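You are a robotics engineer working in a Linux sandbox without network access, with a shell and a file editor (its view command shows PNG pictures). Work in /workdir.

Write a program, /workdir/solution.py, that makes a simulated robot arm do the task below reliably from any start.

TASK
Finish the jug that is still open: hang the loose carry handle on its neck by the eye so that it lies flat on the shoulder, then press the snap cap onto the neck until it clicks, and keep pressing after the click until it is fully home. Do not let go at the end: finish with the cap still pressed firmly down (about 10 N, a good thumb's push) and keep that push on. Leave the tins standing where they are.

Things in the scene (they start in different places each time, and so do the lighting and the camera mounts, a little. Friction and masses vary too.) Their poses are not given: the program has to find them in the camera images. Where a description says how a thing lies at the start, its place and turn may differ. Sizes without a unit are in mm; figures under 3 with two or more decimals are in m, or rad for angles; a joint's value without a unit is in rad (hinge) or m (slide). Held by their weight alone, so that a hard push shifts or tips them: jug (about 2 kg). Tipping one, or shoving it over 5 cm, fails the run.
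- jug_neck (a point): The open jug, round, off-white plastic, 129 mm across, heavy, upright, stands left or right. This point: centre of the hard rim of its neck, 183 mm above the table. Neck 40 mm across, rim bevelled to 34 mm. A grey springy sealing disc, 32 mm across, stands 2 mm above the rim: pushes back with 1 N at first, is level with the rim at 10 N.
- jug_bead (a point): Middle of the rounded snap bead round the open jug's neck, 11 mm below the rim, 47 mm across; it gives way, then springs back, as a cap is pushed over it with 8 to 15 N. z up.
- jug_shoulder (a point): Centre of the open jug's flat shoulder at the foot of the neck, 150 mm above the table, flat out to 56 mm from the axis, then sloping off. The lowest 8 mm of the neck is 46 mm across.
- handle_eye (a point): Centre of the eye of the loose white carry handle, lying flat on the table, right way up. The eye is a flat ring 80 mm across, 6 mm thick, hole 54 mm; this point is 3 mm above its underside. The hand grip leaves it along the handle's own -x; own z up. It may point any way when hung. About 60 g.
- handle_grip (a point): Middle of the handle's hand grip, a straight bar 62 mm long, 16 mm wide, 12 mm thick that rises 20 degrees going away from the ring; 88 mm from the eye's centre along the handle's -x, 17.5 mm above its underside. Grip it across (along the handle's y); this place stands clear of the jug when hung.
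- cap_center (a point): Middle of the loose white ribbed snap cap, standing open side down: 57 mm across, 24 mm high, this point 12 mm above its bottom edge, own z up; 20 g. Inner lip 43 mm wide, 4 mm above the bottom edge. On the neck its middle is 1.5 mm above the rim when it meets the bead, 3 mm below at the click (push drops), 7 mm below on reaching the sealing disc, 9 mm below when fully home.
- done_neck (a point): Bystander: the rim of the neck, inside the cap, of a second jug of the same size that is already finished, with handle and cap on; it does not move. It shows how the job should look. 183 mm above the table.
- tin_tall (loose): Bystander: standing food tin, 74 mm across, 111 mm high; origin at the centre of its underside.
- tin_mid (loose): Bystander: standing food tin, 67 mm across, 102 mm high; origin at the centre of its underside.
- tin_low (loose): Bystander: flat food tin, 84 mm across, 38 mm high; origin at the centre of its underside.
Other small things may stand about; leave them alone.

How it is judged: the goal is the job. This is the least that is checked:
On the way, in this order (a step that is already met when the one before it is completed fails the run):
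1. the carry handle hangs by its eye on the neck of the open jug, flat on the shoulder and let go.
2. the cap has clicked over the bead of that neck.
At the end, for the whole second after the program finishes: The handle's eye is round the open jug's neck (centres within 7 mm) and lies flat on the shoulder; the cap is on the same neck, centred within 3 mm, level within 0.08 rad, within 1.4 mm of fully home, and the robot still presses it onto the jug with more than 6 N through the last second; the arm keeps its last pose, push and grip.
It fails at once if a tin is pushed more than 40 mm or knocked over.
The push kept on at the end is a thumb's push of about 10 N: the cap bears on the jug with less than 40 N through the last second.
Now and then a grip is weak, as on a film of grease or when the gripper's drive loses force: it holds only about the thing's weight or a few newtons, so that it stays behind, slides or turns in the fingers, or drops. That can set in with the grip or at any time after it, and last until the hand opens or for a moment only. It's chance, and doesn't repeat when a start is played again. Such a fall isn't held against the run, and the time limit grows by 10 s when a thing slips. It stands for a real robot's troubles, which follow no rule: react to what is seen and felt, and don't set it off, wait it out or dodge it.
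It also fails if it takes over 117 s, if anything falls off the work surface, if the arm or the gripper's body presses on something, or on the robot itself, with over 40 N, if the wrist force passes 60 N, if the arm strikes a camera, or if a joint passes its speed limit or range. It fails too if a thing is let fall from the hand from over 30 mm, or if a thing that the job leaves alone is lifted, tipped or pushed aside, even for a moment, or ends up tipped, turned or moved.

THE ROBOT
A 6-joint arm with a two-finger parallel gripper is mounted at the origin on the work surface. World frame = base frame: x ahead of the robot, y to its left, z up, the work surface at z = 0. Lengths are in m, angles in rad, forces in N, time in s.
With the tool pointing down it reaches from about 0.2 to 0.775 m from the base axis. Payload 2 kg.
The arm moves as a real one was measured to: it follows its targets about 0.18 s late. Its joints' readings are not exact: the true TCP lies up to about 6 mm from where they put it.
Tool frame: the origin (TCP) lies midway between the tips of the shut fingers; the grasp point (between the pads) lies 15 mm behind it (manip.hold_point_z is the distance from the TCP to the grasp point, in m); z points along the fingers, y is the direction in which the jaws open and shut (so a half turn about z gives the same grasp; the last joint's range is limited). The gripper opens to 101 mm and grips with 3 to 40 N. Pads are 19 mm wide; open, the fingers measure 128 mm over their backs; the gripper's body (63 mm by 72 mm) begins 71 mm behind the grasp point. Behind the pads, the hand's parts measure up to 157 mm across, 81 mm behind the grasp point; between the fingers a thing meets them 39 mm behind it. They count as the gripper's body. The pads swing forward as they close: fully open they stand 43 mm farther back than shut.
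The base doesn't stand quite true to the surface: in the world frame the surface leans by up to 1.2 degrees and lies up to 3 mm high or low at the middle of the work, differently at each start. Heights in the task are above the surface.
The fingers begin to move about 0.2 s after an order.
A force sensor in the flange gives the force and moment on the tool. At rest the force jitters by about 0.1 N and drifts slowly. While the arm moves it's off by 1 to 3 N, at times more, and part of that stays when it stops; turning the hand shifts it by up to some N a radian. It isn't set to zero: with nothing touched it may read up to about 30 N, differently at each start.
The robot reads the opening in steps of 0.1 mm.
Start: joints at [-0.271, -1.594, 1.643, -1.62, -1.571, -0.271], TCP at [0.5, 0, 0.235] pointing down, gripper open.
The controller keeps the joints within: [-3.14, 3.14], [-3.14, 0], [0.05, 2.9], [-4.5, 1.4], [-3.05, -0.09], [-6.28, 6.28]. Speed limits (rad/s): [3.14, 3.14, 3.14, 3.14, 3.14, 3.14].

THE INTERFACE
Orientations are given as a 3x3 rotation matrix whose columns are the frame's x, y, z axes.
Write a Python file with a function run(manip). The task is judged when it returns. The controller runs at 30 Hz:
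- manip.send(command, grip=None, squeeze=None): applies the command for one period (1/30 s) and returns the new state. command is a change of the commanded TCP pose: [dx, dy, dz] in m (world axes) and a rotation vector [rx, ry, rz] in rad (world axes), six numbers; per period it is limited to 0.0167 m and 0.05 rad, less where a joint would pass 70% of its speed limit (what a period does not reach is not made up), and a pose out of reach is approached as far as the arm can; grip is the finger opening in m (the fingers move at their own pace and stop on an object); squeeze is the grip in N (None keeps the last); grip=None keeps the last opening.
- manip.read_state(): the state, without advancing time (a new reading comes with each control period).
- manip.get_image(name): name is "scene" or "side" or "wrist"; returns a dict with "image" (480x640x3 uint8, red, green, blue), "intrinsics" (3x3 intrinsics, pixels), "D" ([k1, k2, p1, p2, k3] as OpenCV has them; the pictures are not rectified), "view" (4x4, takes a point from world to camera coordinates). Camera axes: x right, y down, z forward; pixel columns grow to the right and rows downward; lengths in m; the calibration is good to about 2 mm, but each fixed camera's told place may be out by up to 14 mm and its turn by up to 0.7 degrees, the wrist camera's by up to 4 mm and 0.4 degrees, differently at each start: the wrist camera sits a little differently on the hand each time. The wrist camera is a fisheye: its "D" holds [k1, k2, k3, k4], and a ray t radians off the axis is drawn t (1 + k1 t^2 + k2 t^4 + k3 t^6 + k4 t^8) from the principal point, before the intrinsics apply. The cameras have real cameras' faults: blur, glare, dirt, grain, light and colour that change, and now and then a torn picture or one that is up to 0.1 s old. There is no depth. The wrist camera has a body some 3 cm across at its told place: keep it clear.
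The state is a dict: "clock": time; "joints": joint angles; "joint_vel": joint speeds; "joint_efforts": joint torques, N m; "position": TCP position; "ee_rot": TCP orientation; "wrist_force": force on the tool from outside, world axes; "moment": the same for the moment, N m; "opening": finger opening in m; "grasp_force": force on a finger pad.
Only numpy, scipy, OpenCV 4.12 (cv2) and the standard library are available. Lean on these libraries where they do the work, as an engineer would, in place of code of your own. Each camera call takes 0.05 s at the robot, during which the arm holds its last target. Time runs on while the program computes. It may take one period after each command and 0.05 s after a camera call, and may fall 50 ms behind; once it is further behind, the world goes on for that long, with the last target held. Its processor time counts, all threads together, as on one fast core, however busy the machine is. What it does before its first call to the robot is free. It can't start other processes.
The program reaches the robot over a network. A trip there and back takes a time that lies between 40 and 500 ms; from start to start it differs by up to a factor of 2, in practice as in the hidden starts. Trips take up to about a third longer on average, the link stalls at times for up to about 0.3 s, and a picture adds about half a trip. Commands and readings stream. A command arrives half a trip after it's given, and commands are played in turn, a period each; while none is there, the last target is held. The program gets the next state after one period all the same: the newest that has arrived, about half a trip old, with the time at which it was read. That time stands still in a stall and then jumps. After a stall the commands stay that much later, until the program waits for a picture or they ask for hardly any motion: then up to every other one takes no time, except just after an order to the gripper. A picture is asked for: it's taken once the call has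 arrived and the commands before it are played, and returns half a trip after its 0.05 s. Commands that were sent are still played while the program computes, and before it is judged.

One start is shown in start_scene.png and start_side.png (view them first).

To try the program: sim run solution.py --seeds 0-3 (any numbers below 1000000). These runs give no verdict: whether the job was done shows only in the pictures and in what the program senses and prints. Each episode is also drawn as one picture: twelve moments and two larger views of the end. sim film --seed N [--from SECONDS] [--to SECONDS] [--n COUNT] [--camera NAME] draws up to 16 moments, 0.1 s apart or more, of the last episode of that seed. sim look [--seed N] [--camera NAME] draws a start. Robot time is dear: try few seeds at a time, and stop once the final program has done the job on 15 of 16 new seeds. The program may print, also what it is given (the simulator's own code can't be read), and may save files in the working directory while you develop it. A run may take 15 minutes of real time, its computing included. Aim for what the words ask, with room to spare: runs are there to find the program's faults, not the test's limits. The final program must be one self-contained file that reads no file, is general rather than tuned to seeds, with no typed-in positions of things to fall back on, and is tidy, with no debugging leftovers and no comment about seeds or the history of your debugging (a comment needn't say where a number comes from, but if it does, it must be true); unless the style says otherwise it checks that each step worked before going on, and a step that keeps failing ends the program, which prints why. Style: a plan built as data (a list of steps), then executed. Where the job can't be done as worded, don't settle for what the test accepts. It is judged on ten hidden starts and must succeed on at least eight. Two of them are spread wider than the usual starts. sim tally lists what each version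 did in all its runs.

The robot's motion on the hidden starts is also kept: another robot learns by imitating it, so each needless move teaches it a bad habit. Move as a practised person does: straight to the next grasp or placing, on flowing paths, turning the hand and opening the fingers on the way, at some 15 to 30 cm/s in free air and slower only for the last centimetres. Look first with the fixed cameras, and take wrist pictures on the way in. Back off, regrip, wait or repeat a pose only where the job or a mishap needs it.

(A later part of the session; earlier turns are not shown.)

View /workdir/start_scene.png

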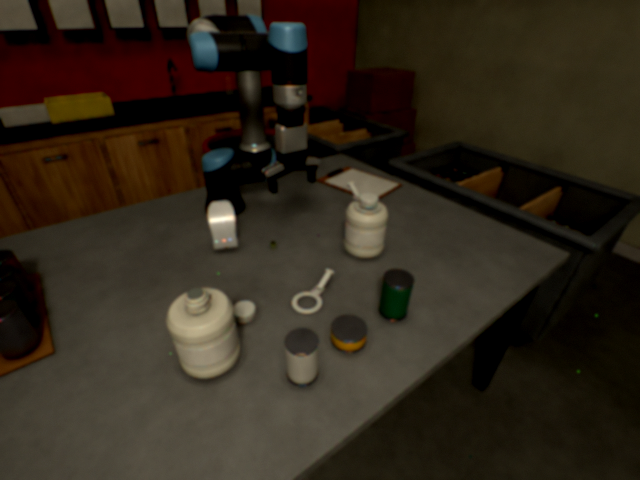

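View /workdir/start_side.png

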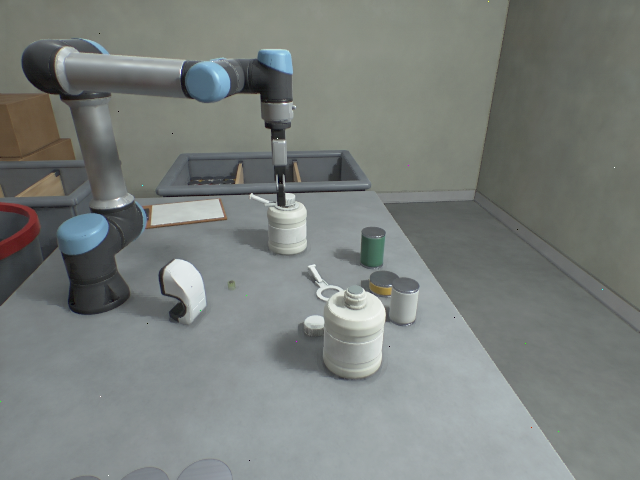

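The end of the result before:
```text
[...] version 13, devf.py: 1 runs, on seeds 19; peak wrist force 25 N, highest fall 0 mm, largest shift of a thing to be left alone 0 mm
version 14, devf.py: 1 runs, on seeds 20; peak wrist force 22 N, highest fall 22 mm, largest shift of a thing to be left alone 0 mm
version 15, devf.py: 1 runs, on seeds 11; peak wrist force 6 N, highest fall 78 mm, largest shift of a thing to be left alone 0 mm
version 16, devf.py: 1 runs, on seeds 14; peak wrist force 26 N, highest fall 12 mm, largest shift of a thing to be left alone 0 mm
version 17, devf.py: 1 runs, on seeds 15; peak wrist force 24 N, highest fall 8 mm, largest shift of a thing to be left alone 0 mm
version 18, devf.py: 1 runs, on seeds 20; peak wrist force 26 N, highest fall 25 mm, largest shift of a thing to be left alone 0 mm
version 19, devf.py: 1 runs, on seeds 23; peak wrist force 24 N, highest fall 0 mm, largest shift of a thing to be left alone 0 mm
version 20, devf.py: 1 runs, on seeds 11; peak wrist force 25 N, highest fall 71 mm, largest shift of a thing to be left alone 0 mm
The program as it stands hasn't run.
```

```bash
cd /workdir && sed -n 334,600p solution.py
```

```bash
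cd /workdir && sed -n 600,852p solution.py
```

```text
    tool, fingers = state["ee_rot"], finger_outline(state["opening"])
    fingers[:, :3] += (state["position"] - view.eye) @ tool
    d = np.arange(-0.0054, 0.0055, 0.0006)
    shifts = np.stack(np.meshgrid(d, d, d[::2]), -1).reshape(-1, 3) @ view.R.T
    scores = view.scores(fingers[::2, :3] @ tool.T + view.eye + shifts[:, None], fingers[::2, 3:] @ tool.T, bloom=2.2)
    fit = view.fit(fingers, view.eye + shifts[np.argmax(scores)], tool, [0.003] * 3 + [0.002] * 3, (4, 2, 2), (2.2, 0.3))
    if fit.support < 0.5:
        raise StepFailed("the fingers do not show clearly in the wrist picture")
    seen = np.eye(4)
    seen[:3, :3] = view.R.T @ fit.turn @ tool.T @ view.R
    seen[:3, 3] = (fit.place - view.eye) @ view.R
    return np.linalg.inv(seen)


# ---------------------------------------------------------------- searching the table

CELL = 0.003
TABLE = np.stack(np.meshgrid(0.25 + CELL * np.arange(224), CELL * np.arange(-192, 192), [0.0], indexing="ij"),
                 -1)[:, :, 0]  # the places that are searched
SLACK = cv2.getStructuringElement(cv2.MORPH_ELLIPSE, (9, 9))


def away_from(place, radius):
    return flat_norm(TABLE - place) > radius


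def peak(scores, allowed):
    index = np.unravel_index(np.argmax(np.where(allowed, scores, -1)), scores.shape)
    return TABLE[index], float(scores[index])


class Search:
    """The evidence of several cameras for one outline, anywhere on the table."""

    def __init__(self, views, outline, signed):
        self.views, self.height = views, outline[:, 2].mean()
        self.maps = [view.score_map(outline, signed) for view in views]
        self.fused = sum(0.8 * cv2.dilate(m, SLACK) ** 2 + 0.2 * cv2.GaussianBlur(m, (0, 0), 1) ** 2 for m in self.maps)

    def best(self, allowed):
        return peak(self.fused, allowed)

    def pin_down(self, place, reach):
        """Where the cameras' sight lines to the thing near `place` meet, and each camera's own place for it."""
        normal = np.diag(np.array([0.03, 0.03, 0.006]) ** -2)
        total, spots = normal @ place, []
        for view, scores in zip(self.views, self.maps):
            spot, score = peak(scores, ~away_from(place, reach))
            spots.append(spot if score > 0.25 else place)
            sight = view.eye - spot - self.height * UP
            trust = np.clip((score - 0.12) / 0.25, 0, 1) / (0.003 if view.name == "wrist" else 0.008)
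            across = trust ** 2 * (np.eye(3) - np.outer(sight, sight) / dot(sight, sight))
            normal, total = normal + across, total + across @ spot
        return np.linalg.solve(normal, total), spots


def find_jugs(views):
    """Places of the open and the finished jug; both are blanked in the views."""
    search, allowed, jugs = Search(views, JUG, False), True, []
    for _ in range(2):
        rough, score = search.best(allowed)
        if score < 0.12:
            raise StepFailed("two jugs do not show in the pictures")
        place, spots = search.pin_down(rough, 0.03)
        allowed = allowed & away_from(place, 0.15)
        openness, stem = 0.0, 0.0
        for view, spot in zip(views, spots):
            openness += max(view.best_near(DISC[::3], spot, 0.009, 0.0015)[1], 0) ** 2
            openness -= max(view.best_near(CAP_ON_JUG, spot, 0.009, 0.0015, False)[1], 0) ** 2
            stem += view.stem_scores(spot + SHOULDER_Z * UP, False) ** 2
        jugs.append((openness - stem.max(), place, spots))
    for *_, spots in jugs:
        for view, spot in zip(views, spots):
            blank_jug(view, spot)
    done, unfinished = sorted(jugs, key=lambda jug: jug[0])
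    return unfinished[1], done[1]


def blank_jug(view, place):
    view.blank(place, JUG_RADIUS + 0.001, 0, SHOULDER_Z)
    view.blank(place, 0.032, SHOULDER_Z, 0.189)


def find_tins(views, allowed):
    """(place, radius, height) of the tins, clearest first; each is blanked before the next is sought."""
    fixed = [view for view in views if view.name != "wrist"]
    cap_like = cv2.dilate(Search(views, CAP, True).fused, SLACK)
    tins, sought = [], [STANDING_TIN, STANDING_TIN, LOW_TIN]
    while sought:
        searches = {size: Search(fixed, tin_outline(*size), False) for size in dict.fromkeys(sought)}
        found = {size: search.best(allowed & (2 * search.fused > cap_like)) for size, search in searches.items()}
        size = max(found, key=lambda s: found[s][1])
        rough, score = found[size]
        if score < 0.08:
            break
        place, spots = searches[size].pin_down(rough, 0.02)
        for view, spot in zip(fixed, spots):
            view.blank(spot, size[0] + 0.004, 0, size[1] + 0.005)
        allowed = allowed & away_from(place, 0.07)
        tins.append((place, size[0] + 0.002, size[1] + 0.005))
        sought.remove(size)
    return tins


def find_handle(views, allowed):
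    """Place of the loose handle's eye, and its yaw."""
    search = Search(views, RING, True)
    place, _ = search.pin_down(search.best(allowed)[0], 0.024)
    stem = 0.0
    for view in views:
        spot, seen = view.best_near(RING, place, 0.018, 0.0015)
        stem += (seen > 0.15) * view.stem_scores(spot) ** 2
    return place, YAWS[np.argmax(stem)]


def find_cap(views, allowed):
    """Place of the loose cap."""
    search = Search(views, CAP, True)
    return search.pin_down(search.best(allowed)[0], 0.018)[0]


# ---------------------------------------------------------------- close looks with the wrist camera

HEIGHTS = (-0.01, 0.0, 0.01)


def measure_handle(view, rough, reach):
    """Fit of a handle near `rough`. It lies flat, unless after a fall it clearly leans on something."""
    def fit_at(heights, tilt):
        eye, _ = view.best_near(RING, rough, reach, 0.0015, heights=heights)
        yaw = YAWS[np.argmax(view.stem_scores(eye))]
        return view.fit(HANDLE, eye, rot_z(yaw), [0.004, 0.004, 0.008, tilt, tilt, 0.05], (6, 5, 3, 2))

    flat = fit_at(HEIGHTS, 0.01)
    if flat.support > 0.6:
        return flat
    leaning = fit_at((0.01, 0.02), 0.2)
    return leaning if leaning.support > flat.support + 0.15 else flat


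def measure_cap(view, rough, reach):
    """Fit of the cap that stands near `rough`, whose height is trusted more than the cap's blurred size."""
    place, _ = view.best_near(CAP_TOP[::2], rough, reach, 0.001)
    return view.fit(CAP_TOP, place, np.eye(3), [0.004, 0.004, 0.002, 0.001, 0.001, 0.001], bloom=(0.8, 0.6))


def measure_jug(view, rough, reach, height_known):
    """Fit of the open jug near `rough`, from its sealing disc."""
    heights, spread = ((0.0,), 0.001) if height_known else (HEIGHTS, 0.008)
    place, _ = view.best_near(np.r_[DISC[::3], JUG_GIRTH[::2]], rough, reach, 0.0015, heights=heights)
    place, _ = view.best_near(DISC[::2], place, 0.005, 0.0005, heights=heights)
    return view.fit(DISC, place, np.eye(3), [0.004, 0.004, spread, 0.001, 0.001, 0.001], (3, 2, 2), (0.7, 0.4))


def measure_held_handle(view, tcp, yaw):
    """Fit of the gripped handle; it may have slid or pivoted between the pads."""
    hand, pivot = rot_z(yaw), 0.012 * UP
    slides = np.array(list(product(np.arange(-0.009, 0.0091, 0.0015), [0.0], np.arange(-0.016, 0.0081, 0.004))))
    guesses = []
    for pitch in np.arange(-0.4, 0.6, 0.08):
        turn = hand @ rot_y(pitch)
        places = tcp + (pivot + slides) @ hand.T + turn @ (EYE_IN_HAND - pivot)
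        scores = view.scores(HANDLE[:, :3] @ turn.T + places[:, None], HANDLE[:, 3:] @ turn.T)
        scores -= 3 * np.linalg.norm(slides, axis=1) + 0.1 * abs(pitch)
        guesses.append((scores.max(), places[np.argmax(scores)], turn))
    _, place, turn = max(guesses, key=lambda guess: guess[0])
    return view.fit(HANDLE, place, turn, [0.003, 0.001, 0.004, 0.005, 0.02, 0.01])


def measure_held_cap(view, tcp, yaw, offset):
    """Fit of the gripped cap, expected at `offset` from the TCP; it may have slid along the fingers."""
    hand, slides = rot_z(yaw), np.arange(-0.016, 0.0081, 0.001)
    places = tcp + hand @ offset + slides[:, None] * UP
    scores = view.scores(*view.facing(CAP_TOP, places)) - 5 * np.abs(slides)
    spread = [0.0003, 0.0005, 0.003, 0.001, 0.001, 0.001]
    return view.fit(CAP_TOP, places[np.argmax(scores)], hand, spread, (4, 2, 2), (0.5, 1.0))


def hung_handle(view, jug):
    """(yaw, score) of the stem of a handle that lies on the jug's shoulder round the neck."""
    eyes = jug + np.array(list(product(*[np.arange(-0.004, 0.0041, 0.002)] * 2, [SHOULDER_Z])))
    scores = view.scores(*placed(STEM, eyes[:, None], YAWS)).max(0)
    return YAWS[np.argmax(scores)], float(scores.max())


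# ---------------------------------------------------------------- paths

HELD_HANDLE = np.r_[np.c_[arc(0.034, -0.003, 10)[:, :3] + (GRIP_TO_EYE, 0, 0), np.full(10, 0.007)],
                    [(GRIP_TO_EYE, 0, 0.012, 0.02), (0.035, 0, 0.003, 0.013), (-0.028, 0, 0.022, 0.013)]]
HELD_CAP = np.array([(0, 0, 0.018, 0.031)])
MARGIN = 0.03


def hand_spheres(opening):
    """Rows (x, y, z, radius) that cover the hand, about the TCP, at yaw 0."""
    y, z = opening / 2, setback(opening)
    finger = np.array([(0, 0.007, 0.008, 0.012), (0, 0.007, 0.028, 0.012), (0, 0.012, 0.053, 0.018)]) + (0, y, z, 0)
    body_and_camera = [(0, 0, 0.12, 0.046), (0, 0, 0.17, 0.046), (0.0856, -0.0116, 0.174, 0.022)]
    return np.r_[finger, finger * (1, -1, 1, 1), body_and_camera]


def jug_cylinders(place):
    """Rows (x, y, radius, bottom, top) that cover a jug."""
    x, y, z = place
    return [(x, y, JUG_RADIUS, z, z + SHOULDER_Z), (x, y, 0.029, z, z + 0.187)]


def hung_handle_cylinders(jug, yaw):
    return [(*(jug - out * rot_z(yaw)[:, 0])[:2], 0.015, jug[2] + bottom, jug[2] + top)
            for out, bottom, top in ((0.06, 0.15, 0.166), (0.085, 0.158, 0.177), (0.11, 0.168, 0.186))]


def clearances(spheres, positions, yaws, cylinders):
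    """Gap between each sphere and each cylinder, for each pose of the hand."""
    centres = placed(np.c_[spheres[:, :3], spheres[:, :3]], positions, yaws)[0][..., None, :]
    out = flat_norm(centres[..., :2] - cylinders[:, :2]) - cylinders[:, 2]
    above = np.maximum(centres[..., 2] - cylinders[:, 4], cylinders[:, 3] - centres[..., 2])
    gap = np.hypot(np.maximum(out, 0), np.maximum(above, 0)) + np.minimum(np.maximum(out, above), 0)
    return gap - spheres[:, 3:]


def curve(start, goal, leave, arrive, count=30):
    """Poses (x, y, z, yaw) on a cubic curve that starts upward by `leave` and ends downward by `arrive`."""
    t = np.linspace(0, 1, count)[:, None]
    b, c = start + (0, 0, leave, 0), goal + (0, 0, arrive, 0)
    return (1 - t) ** 3 * start + 3 * t * (1 - t) ** 2 * b + 3 * t ** 2 * (1 - t) * c + t ** 3 * goal


def route(start, goal, spheres, cylinders, rise=0.0, drop=0.0):
    """The shortest curve that keeps clear, after a straight `rise` and before a straight `drop`."""
    first, last = start + (0, 0, rise, 0), goal + (0, 0, drop, 0)
    bends = np.array([0.0, 0.03, 0.06, 0.1, 0.15, 0.22, 0.3, 0.4])
    curves = np.array([curve(first, last, a, b) for a in bends[int(rise > 0):] for b in bends[int(drop > 0):]])
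    gaps = clearances(spheres, curves[..., :3], curves[..., 3], cylinders)
    wanted = np.minimum(np.minimum(gaps[0, 0], gaps[0, -1]) - 0.002, MARGIN)
    shortfall = np.maximum(wanted - gaps, 0).max((1, 2, 3))
    length = np.linalg.norm(np.diff(curves[..., :3], axis=1), axis=2).sum(1)
    return np.r_[[start], curves[np.argmin(length + 30 * shortfall)], [goal]]


def timed(path, slow_zone, slow_speed, speed=0.27, acceleration=0.7):
    """One pose per control period along the path, with smooth ends and a slow last stretch."""
    metric = np.array([1, 1, 1, 0.2])
    distance = np.r_[0, np.cumsum(np.linalg.norm(np.diff(path, axis=0) * metric, axis=1) + 1e-9)]
    length, along, v = distance[-1], [0.0], 0.0
    while along[-1] < length:
        left = length - along[-1]
        braking = np.sqrt(2 * acceleration * max(left - slow_zone, 0) + slow_speed ** 2)
        v = min(v + acceleration * DT, speed, braking)
        along.append(min(along[-1] + v * DT, length))
    along = np.convolve(np.pad(along, 5, "edge"), np.ones(6) / 6, "valid")[1:]
    return np.stack([np.interp(along, distance, path[:, i]) for i in range(4)], 1)


# ---------------------------------------------------------------- the arm

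class Arm:
    """The robot with its hand pointing down; `pose` is the commanded (x, y, z, yaw)."""

    def __init__(self, manip):
        self.manip, self.state = manip, manip.read_state()
        self.pose = np.r_[self.state["position"], bearing(self.state["ee_rot"][:, 0])]
        self.mount, self.opening = np.eye(4), self.state["opening"]
        self.orders = {}
        self.weakest_grip = 0.0  # since the last look
        self.zero_force()
```

```text

    @property
    def tcp(self):
        return self.state["position"]

    @property
    def yaw(self):
        return self.pose[3]

    @property
    def force(self):
        return np.mean(self.forces, axis=0) - self.force_zero

    @property
    def give(self):
        """The arm's upward give, roughly as measured, in m per N; it grows with the reach."""
        return flat_norm(self.pose) ** 2 / 4300

    def zero_force(self):
        self.force_zero = self.state["wrist_force"]
        self.forces = [self.force_zero]

    def send(self, pose):
        change = pose - self.pose
        self.state = self.manip.send(np.r_[change[:3], 0, 0, change[3]], **self.orders)
        self.pose, self.orders = np.array(pose), {}
        self.forces = [self.forces[-1], self.state["wrist_force"]]
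        self.weakest_grip = min(self.weakest_grip, self.state["grasp_force"])

    def fingers(self, opening):
        """Order the fingers along with the next command."""
        self.orders, self.opening = {"grip": opening, "squeeze": SQUEEZE}, opening

    def wait(self, seconds, until=lambda: False):
        """Hold still for some seconds, or until the condition holds."""
        for _ in range(round(seconds / DT)):
            self.send(self.pose)
            if until():
                return

    def follow(self, path, watch=None, slow_zone=0.0, slow_speed=0.03):
        """Move along the path; `watch` is called each period and may raise StepFailed."""
        for pose in timed(path, slow_zone, slow_speed):
            self.send(pose)
            if watch:
                watch()

    def picture(self, name):
        return View(name, self.manip.get_image(name), self.mount if name == "wrist" else np.eye(4))

    def look(self):
        """A wrist picture once the arm has caught up; the force reading is zeroed there too."""
        self.wait(0.27)
        view = self.picture("wrist")
        self.state = self.manip.read_state()
        self.weakest_grip = self.state["grasp_force"]
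        self.zero_force()
        if np.linalg.norm(self.tcp - self.pose[:3]) > 0.002 and np.abs(self.state["joint_vel"]).max() < 0.015:
            self.pose[:3] = self.tcp  # the target was out of reach, and the controller has dropped the rest
        return view

    def push_down(self, goal, floor, rising):
        """One period of pushing towards `goal` N, yielding sideways, with the target kept above `floor`.

        Readings are late, so the target is set from the read height and force, to where even
        a hard contact would push back with no more than `goal`. It goes up only if `rising`.
        """
        force = self.force
        depth = force[2] * self.give + (goal - force[2]) * (self.give + 5e-5)
        sideways = force[:2] - np.clip(force[:2], -1.5, 1.5)
        pose = self.pose.copy()
        pose[:2] += np.clip(2e-4 * sideways, -0.002, 0.002) * DT
        pose[2] += np.clip(0.5 * (max(self.tcp[2] - depth, floor) - pose[2]), -0.012 * DT, 0.012 * DT * rising)
        self.send(pose)


# ---------------------------------------------------------------- the job

class Job:
    """What is known of the scene, and the steps that act on it."""

    def __init__(self, manip):
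        self.arm = Arm(manip)
        self.jug = self.done_jug = self.tins = None
        self.eye = self.handle_yaw = self.cap = None
        self.table_spot = None      # where the handle lay at first: a well measured point of the table
        self.hung_yaw = None        # the handle's yaw once it is on the open jug
        self.held = None            # place of the held thing from the TCP, in the hand's axes at yaw 0
        self.held_width = self.held_tilt = 0.0
        self.picked_at = None       # the arm's pose at the last grasp
        self.rise = 0.0             # how far the next move must first go straight up
        self.shoulder_felt = False
        self.jug_height_known = False
        self.eye_doubts = 0
        self.poor_lookouts = []     # poses from which the neck did not show

    # -- scene

    def obstacles(self, hung_yaw=None):
        rows = jug_cylinders(self.jug) + jug_cylinders(self.done_jug)
        x, y, z = self.done_jug
        rows += [(x, y, 0.122, z + 0.155, z + 0.186)]  # the finished jug's handle, any way round
        rows += [(x, y, radius, 0, z + height) for (x, y, z), radius, height in self.tins]
        hung_yaw = self.hung_yaw if hung_yaw is None else hung_yaw
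        return np.array(rows + (hung_handle_cylinders(self.jug, hung_yaw) if hung_yaw is not None else []))

    def open_table(self):
        allowed = away_from(self.jug, 0.085) & away_from(self.done_jug, 0.085)
        for place, radius, _ in self.tins:
            allowed &= away_from(place, radius + 0.015)
        return allowed

    def on_table(self, place):
        """The place at the table's height, from the least-leaning plane through the jug's foot and `table_spot`."""
        middle, span = (self.jug + self.table_spot) / 2, (self.jug - self.table_spot) / 2
        lean = span[:2] * span[2] / (dot(span[:2], span[:2]) + 0.1 ** 2)
        return np.r_[place[:2], middle[2] + lean @ (place - middle)[:2]]

    def way_clear(self, points):
        """The short level shift that takes these points farthest from the other things."""
        things = np.r_[self.obstacles()[:, :3], [(*self.cap[:2], CAP_WIDTH / 2)]]
        shifts = arc(0.06, 0.0, 12)[:, :3]
        gaps = flat_norm((points + shifts[:, None])[:, :, None, :2] - things[:, :2]) - things[:, 2]
        return shifts[np.argmax(gaps.min((1, 2)))]

    def survey(self):
        """Find everything in one picture from each camera, and calibrate the wrist camera."""
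        arm = self.arm
        arm.mount = np.eye(4)
        views = [arm.picture(name) for name in ("side", "scene", "wrist")]
        arm.mount = wrist_mount(views[2], arm.state)
        views[2] = View("wrist", views[2].shot, arm.mount)
        self.jug, self.done_jug = find_jugs(views)
        self.tins = []
        self.eye, self.handle_yaw = find_handle(views, self.open_table())
        off_handle = away_from(self.eye, 0.06) & away_from(self.eye - 0.08 * rot_z(self.handle_yaw)[:, 0], 0.04)
        self.tins = find_tins(views, self.open_table() & off_handle & away_from(np.zeros(3), NEAR_REACH))
        self.cap = find_cap(views, self.open_table() & off_handle)

    def search_views(self, opening):
        """Let go, then yield pictures from all cameras with the wrist camera over one part of the table after another."""
        arm, middle = self.arm, (self.jug + self.done_jug) / 2
        self.release(opening)
        spots = [middle[:2] + (dx, dy) for dx in (-0.08, 0.1) for dy in (-0.15, 0.15)]
        viewpoint = np.r_[arm.pose[:2], max(arm.pose[2] + 0.04, 0.24), arm.yaw]
        while True:
            self.go(viewpoint)
            views = [arm.look(), arm.picture("side"), arm.picture("scene")]
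            for view in views:
                blank_jug(view, self.jug)
                blank_jug(view, self.done_jug)
                for place, radius, height in self.tins:
                    view.blank(place, radius + 0.004, 0, height + 0.004)
            yield views
            if not spots:
                return
            spots.sort(key=lambda spot: flat_norm(spot - arm.pose[:2]))
            viewpoint = np.r_[spots.pop(0), 0.3, arm.yaw]

    # -- moving

    def go(self, goal, load=np.empty((0, 4)), drop=0.0, **options):
        spheres = np.r_[hand_spheres(self.held_width if len(load) else self.arm.opening), load]
        path = route(self.arm.pose, goal, spheres, self.obstacles(), self.rise, drop)
        self.rise = 0.0
        self.arm.follow(path, **options)

    def yaws(self):
        """Yaws the hand may turn to next."""
        yaws = self.arm.yaw + np.radians(np.arange(-180, 180, 6.0))
        return yaws[np.abs(yaws) < MAX_YAW]

    def effort(self, positions, yaws):
        """Cost, in m of travel, of going to these poses; prohibitive at the edge of the reach."""
        beyond = np.maximum(flat_norm(positions) - FAR_REACH, 0) + np.maximum(NEAR_REACH - flat_norm(positions), 0)
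        return flat_norm(positions - self.arm.pose[:3]) + 0.09 * np.abs(yaws - self.arm.yaw) + 20 * beyond

    def crowding(self, opening, positions, yaws, hung_yaw=None):
        """Cost, in m of travel, of the hand being close to other things at these poses."""
        gap = clearances(hand_spheres(opening), positions, yaws, self.obstacles(hung_yaw))
        return 200 * (np.maximum(MARGIN - gap, 0) ** 2).sum((-2, -1))

    def over_jug(self, height, yaw, aside=(0, 0, 0)):
        """The pose that holds the gripped thing `height` above the jug's foot, `aside` in the hand's axes."""
        return np.r_[self.jug + height * UP + rot_z(yaw) @ (aside - self.held), yaw]

    def sight(self, measure):
        """A wrist view and the measure's fit to it; one that fits poorly may be torn and is taken again once."""
        view = self.arm.look()
        fit = measure(view)
        if fit.support < SUPPORT:
            view = self.arm.look()
            fit = measure(view)
        return view, fit

    def watch_force(self):
        if np.linalg.norm(self.arm.force) > 14:
            self.rise = 0.03
            raise StepFailed("the hand has run into something")

    # -- gripping

    def close_on(self, width, offset):
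        """Grip a thing of this width whose place is at `offset` from the TCP.

        The fingers are not told to shut, so that if it drops they do not swing down over it.
        """
        arm = self.arm
        arm.fingers(width - 0.009)
        arm.wait(1.3, lambda: arm.state["grasp_force"] > FIRM_GRIP or arm.state["opening"] < width - 0.007)
        self.held_width, self.picked_at, self.rise = arm.state["opening"], arm.pose.copy(), 0.02
        if abs(self.held_width - width) > 0.005:
            raise Dropped(f"the fingers closed to {self.held_width * 1000:.0f} mm")
        self.held, self.held_tilt = offset, 0.0
        self.watch_grip()

    def release(self, opening):
        arm = self.arm
        if arm.opening < opening:
            arm.fingers(opening)
            arm.wait(1.5, lambda: arm.state["opening"] > min(self.held_width + 0.006, opening - 0.002))
            self.rise = 0.035
        self.held = None

    def watch_grip(self):
        """A weak grip counts only while the thing is low enough to be put back before it falls."""
        if self.arm.state["opening"] < self.held_width - 0.004:
            raise Dropped("it has slipped out of the fingers")
        if self.arm.state["grasp_force"] < FIRM_GRIP and self.arm.tcp[2] < self.picked_at[2] + 0.07:
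            raise BadGrip("the grip is weak")

    def put_back(self, opening, load, dangle=0.0):
        """Return the held thing to where it was picked up; one that may dangle is dragged flat on the way down.

        It is let go just above the table, since it may have slid down in the fingers or out of them.
        """
        arm, spot = self.arm, self.picked_at + (0, 0, 0.017, 0)

        def watch():
            self.watch_force()
            if arm.state["opening"] < self.held_width - 0.004:
                raise Dropped("it has slipped out of the fingers")

        if arm.pose[2] > SHOULDER_Z:
            self.go(spot + np.r_[rot_z(spot[3]) @ (dangle, 0, 0.02 + 1.4 * dangle), 0], load)
            arm.wait(0.4)
            arm.zero_force()
        if arm.pose[2] > spot[2] or flat_norm(arm.pose - spot) > 0.01:
            with suppress(StepFailed):
                arm.follow(curve(arm.pose, spot, 0.0, 0.3 * abs(arm.pose[2] - spot[2])), watch, 0.02, 0.08)
            arm.wait(0.2)
        self.release(opening)
```

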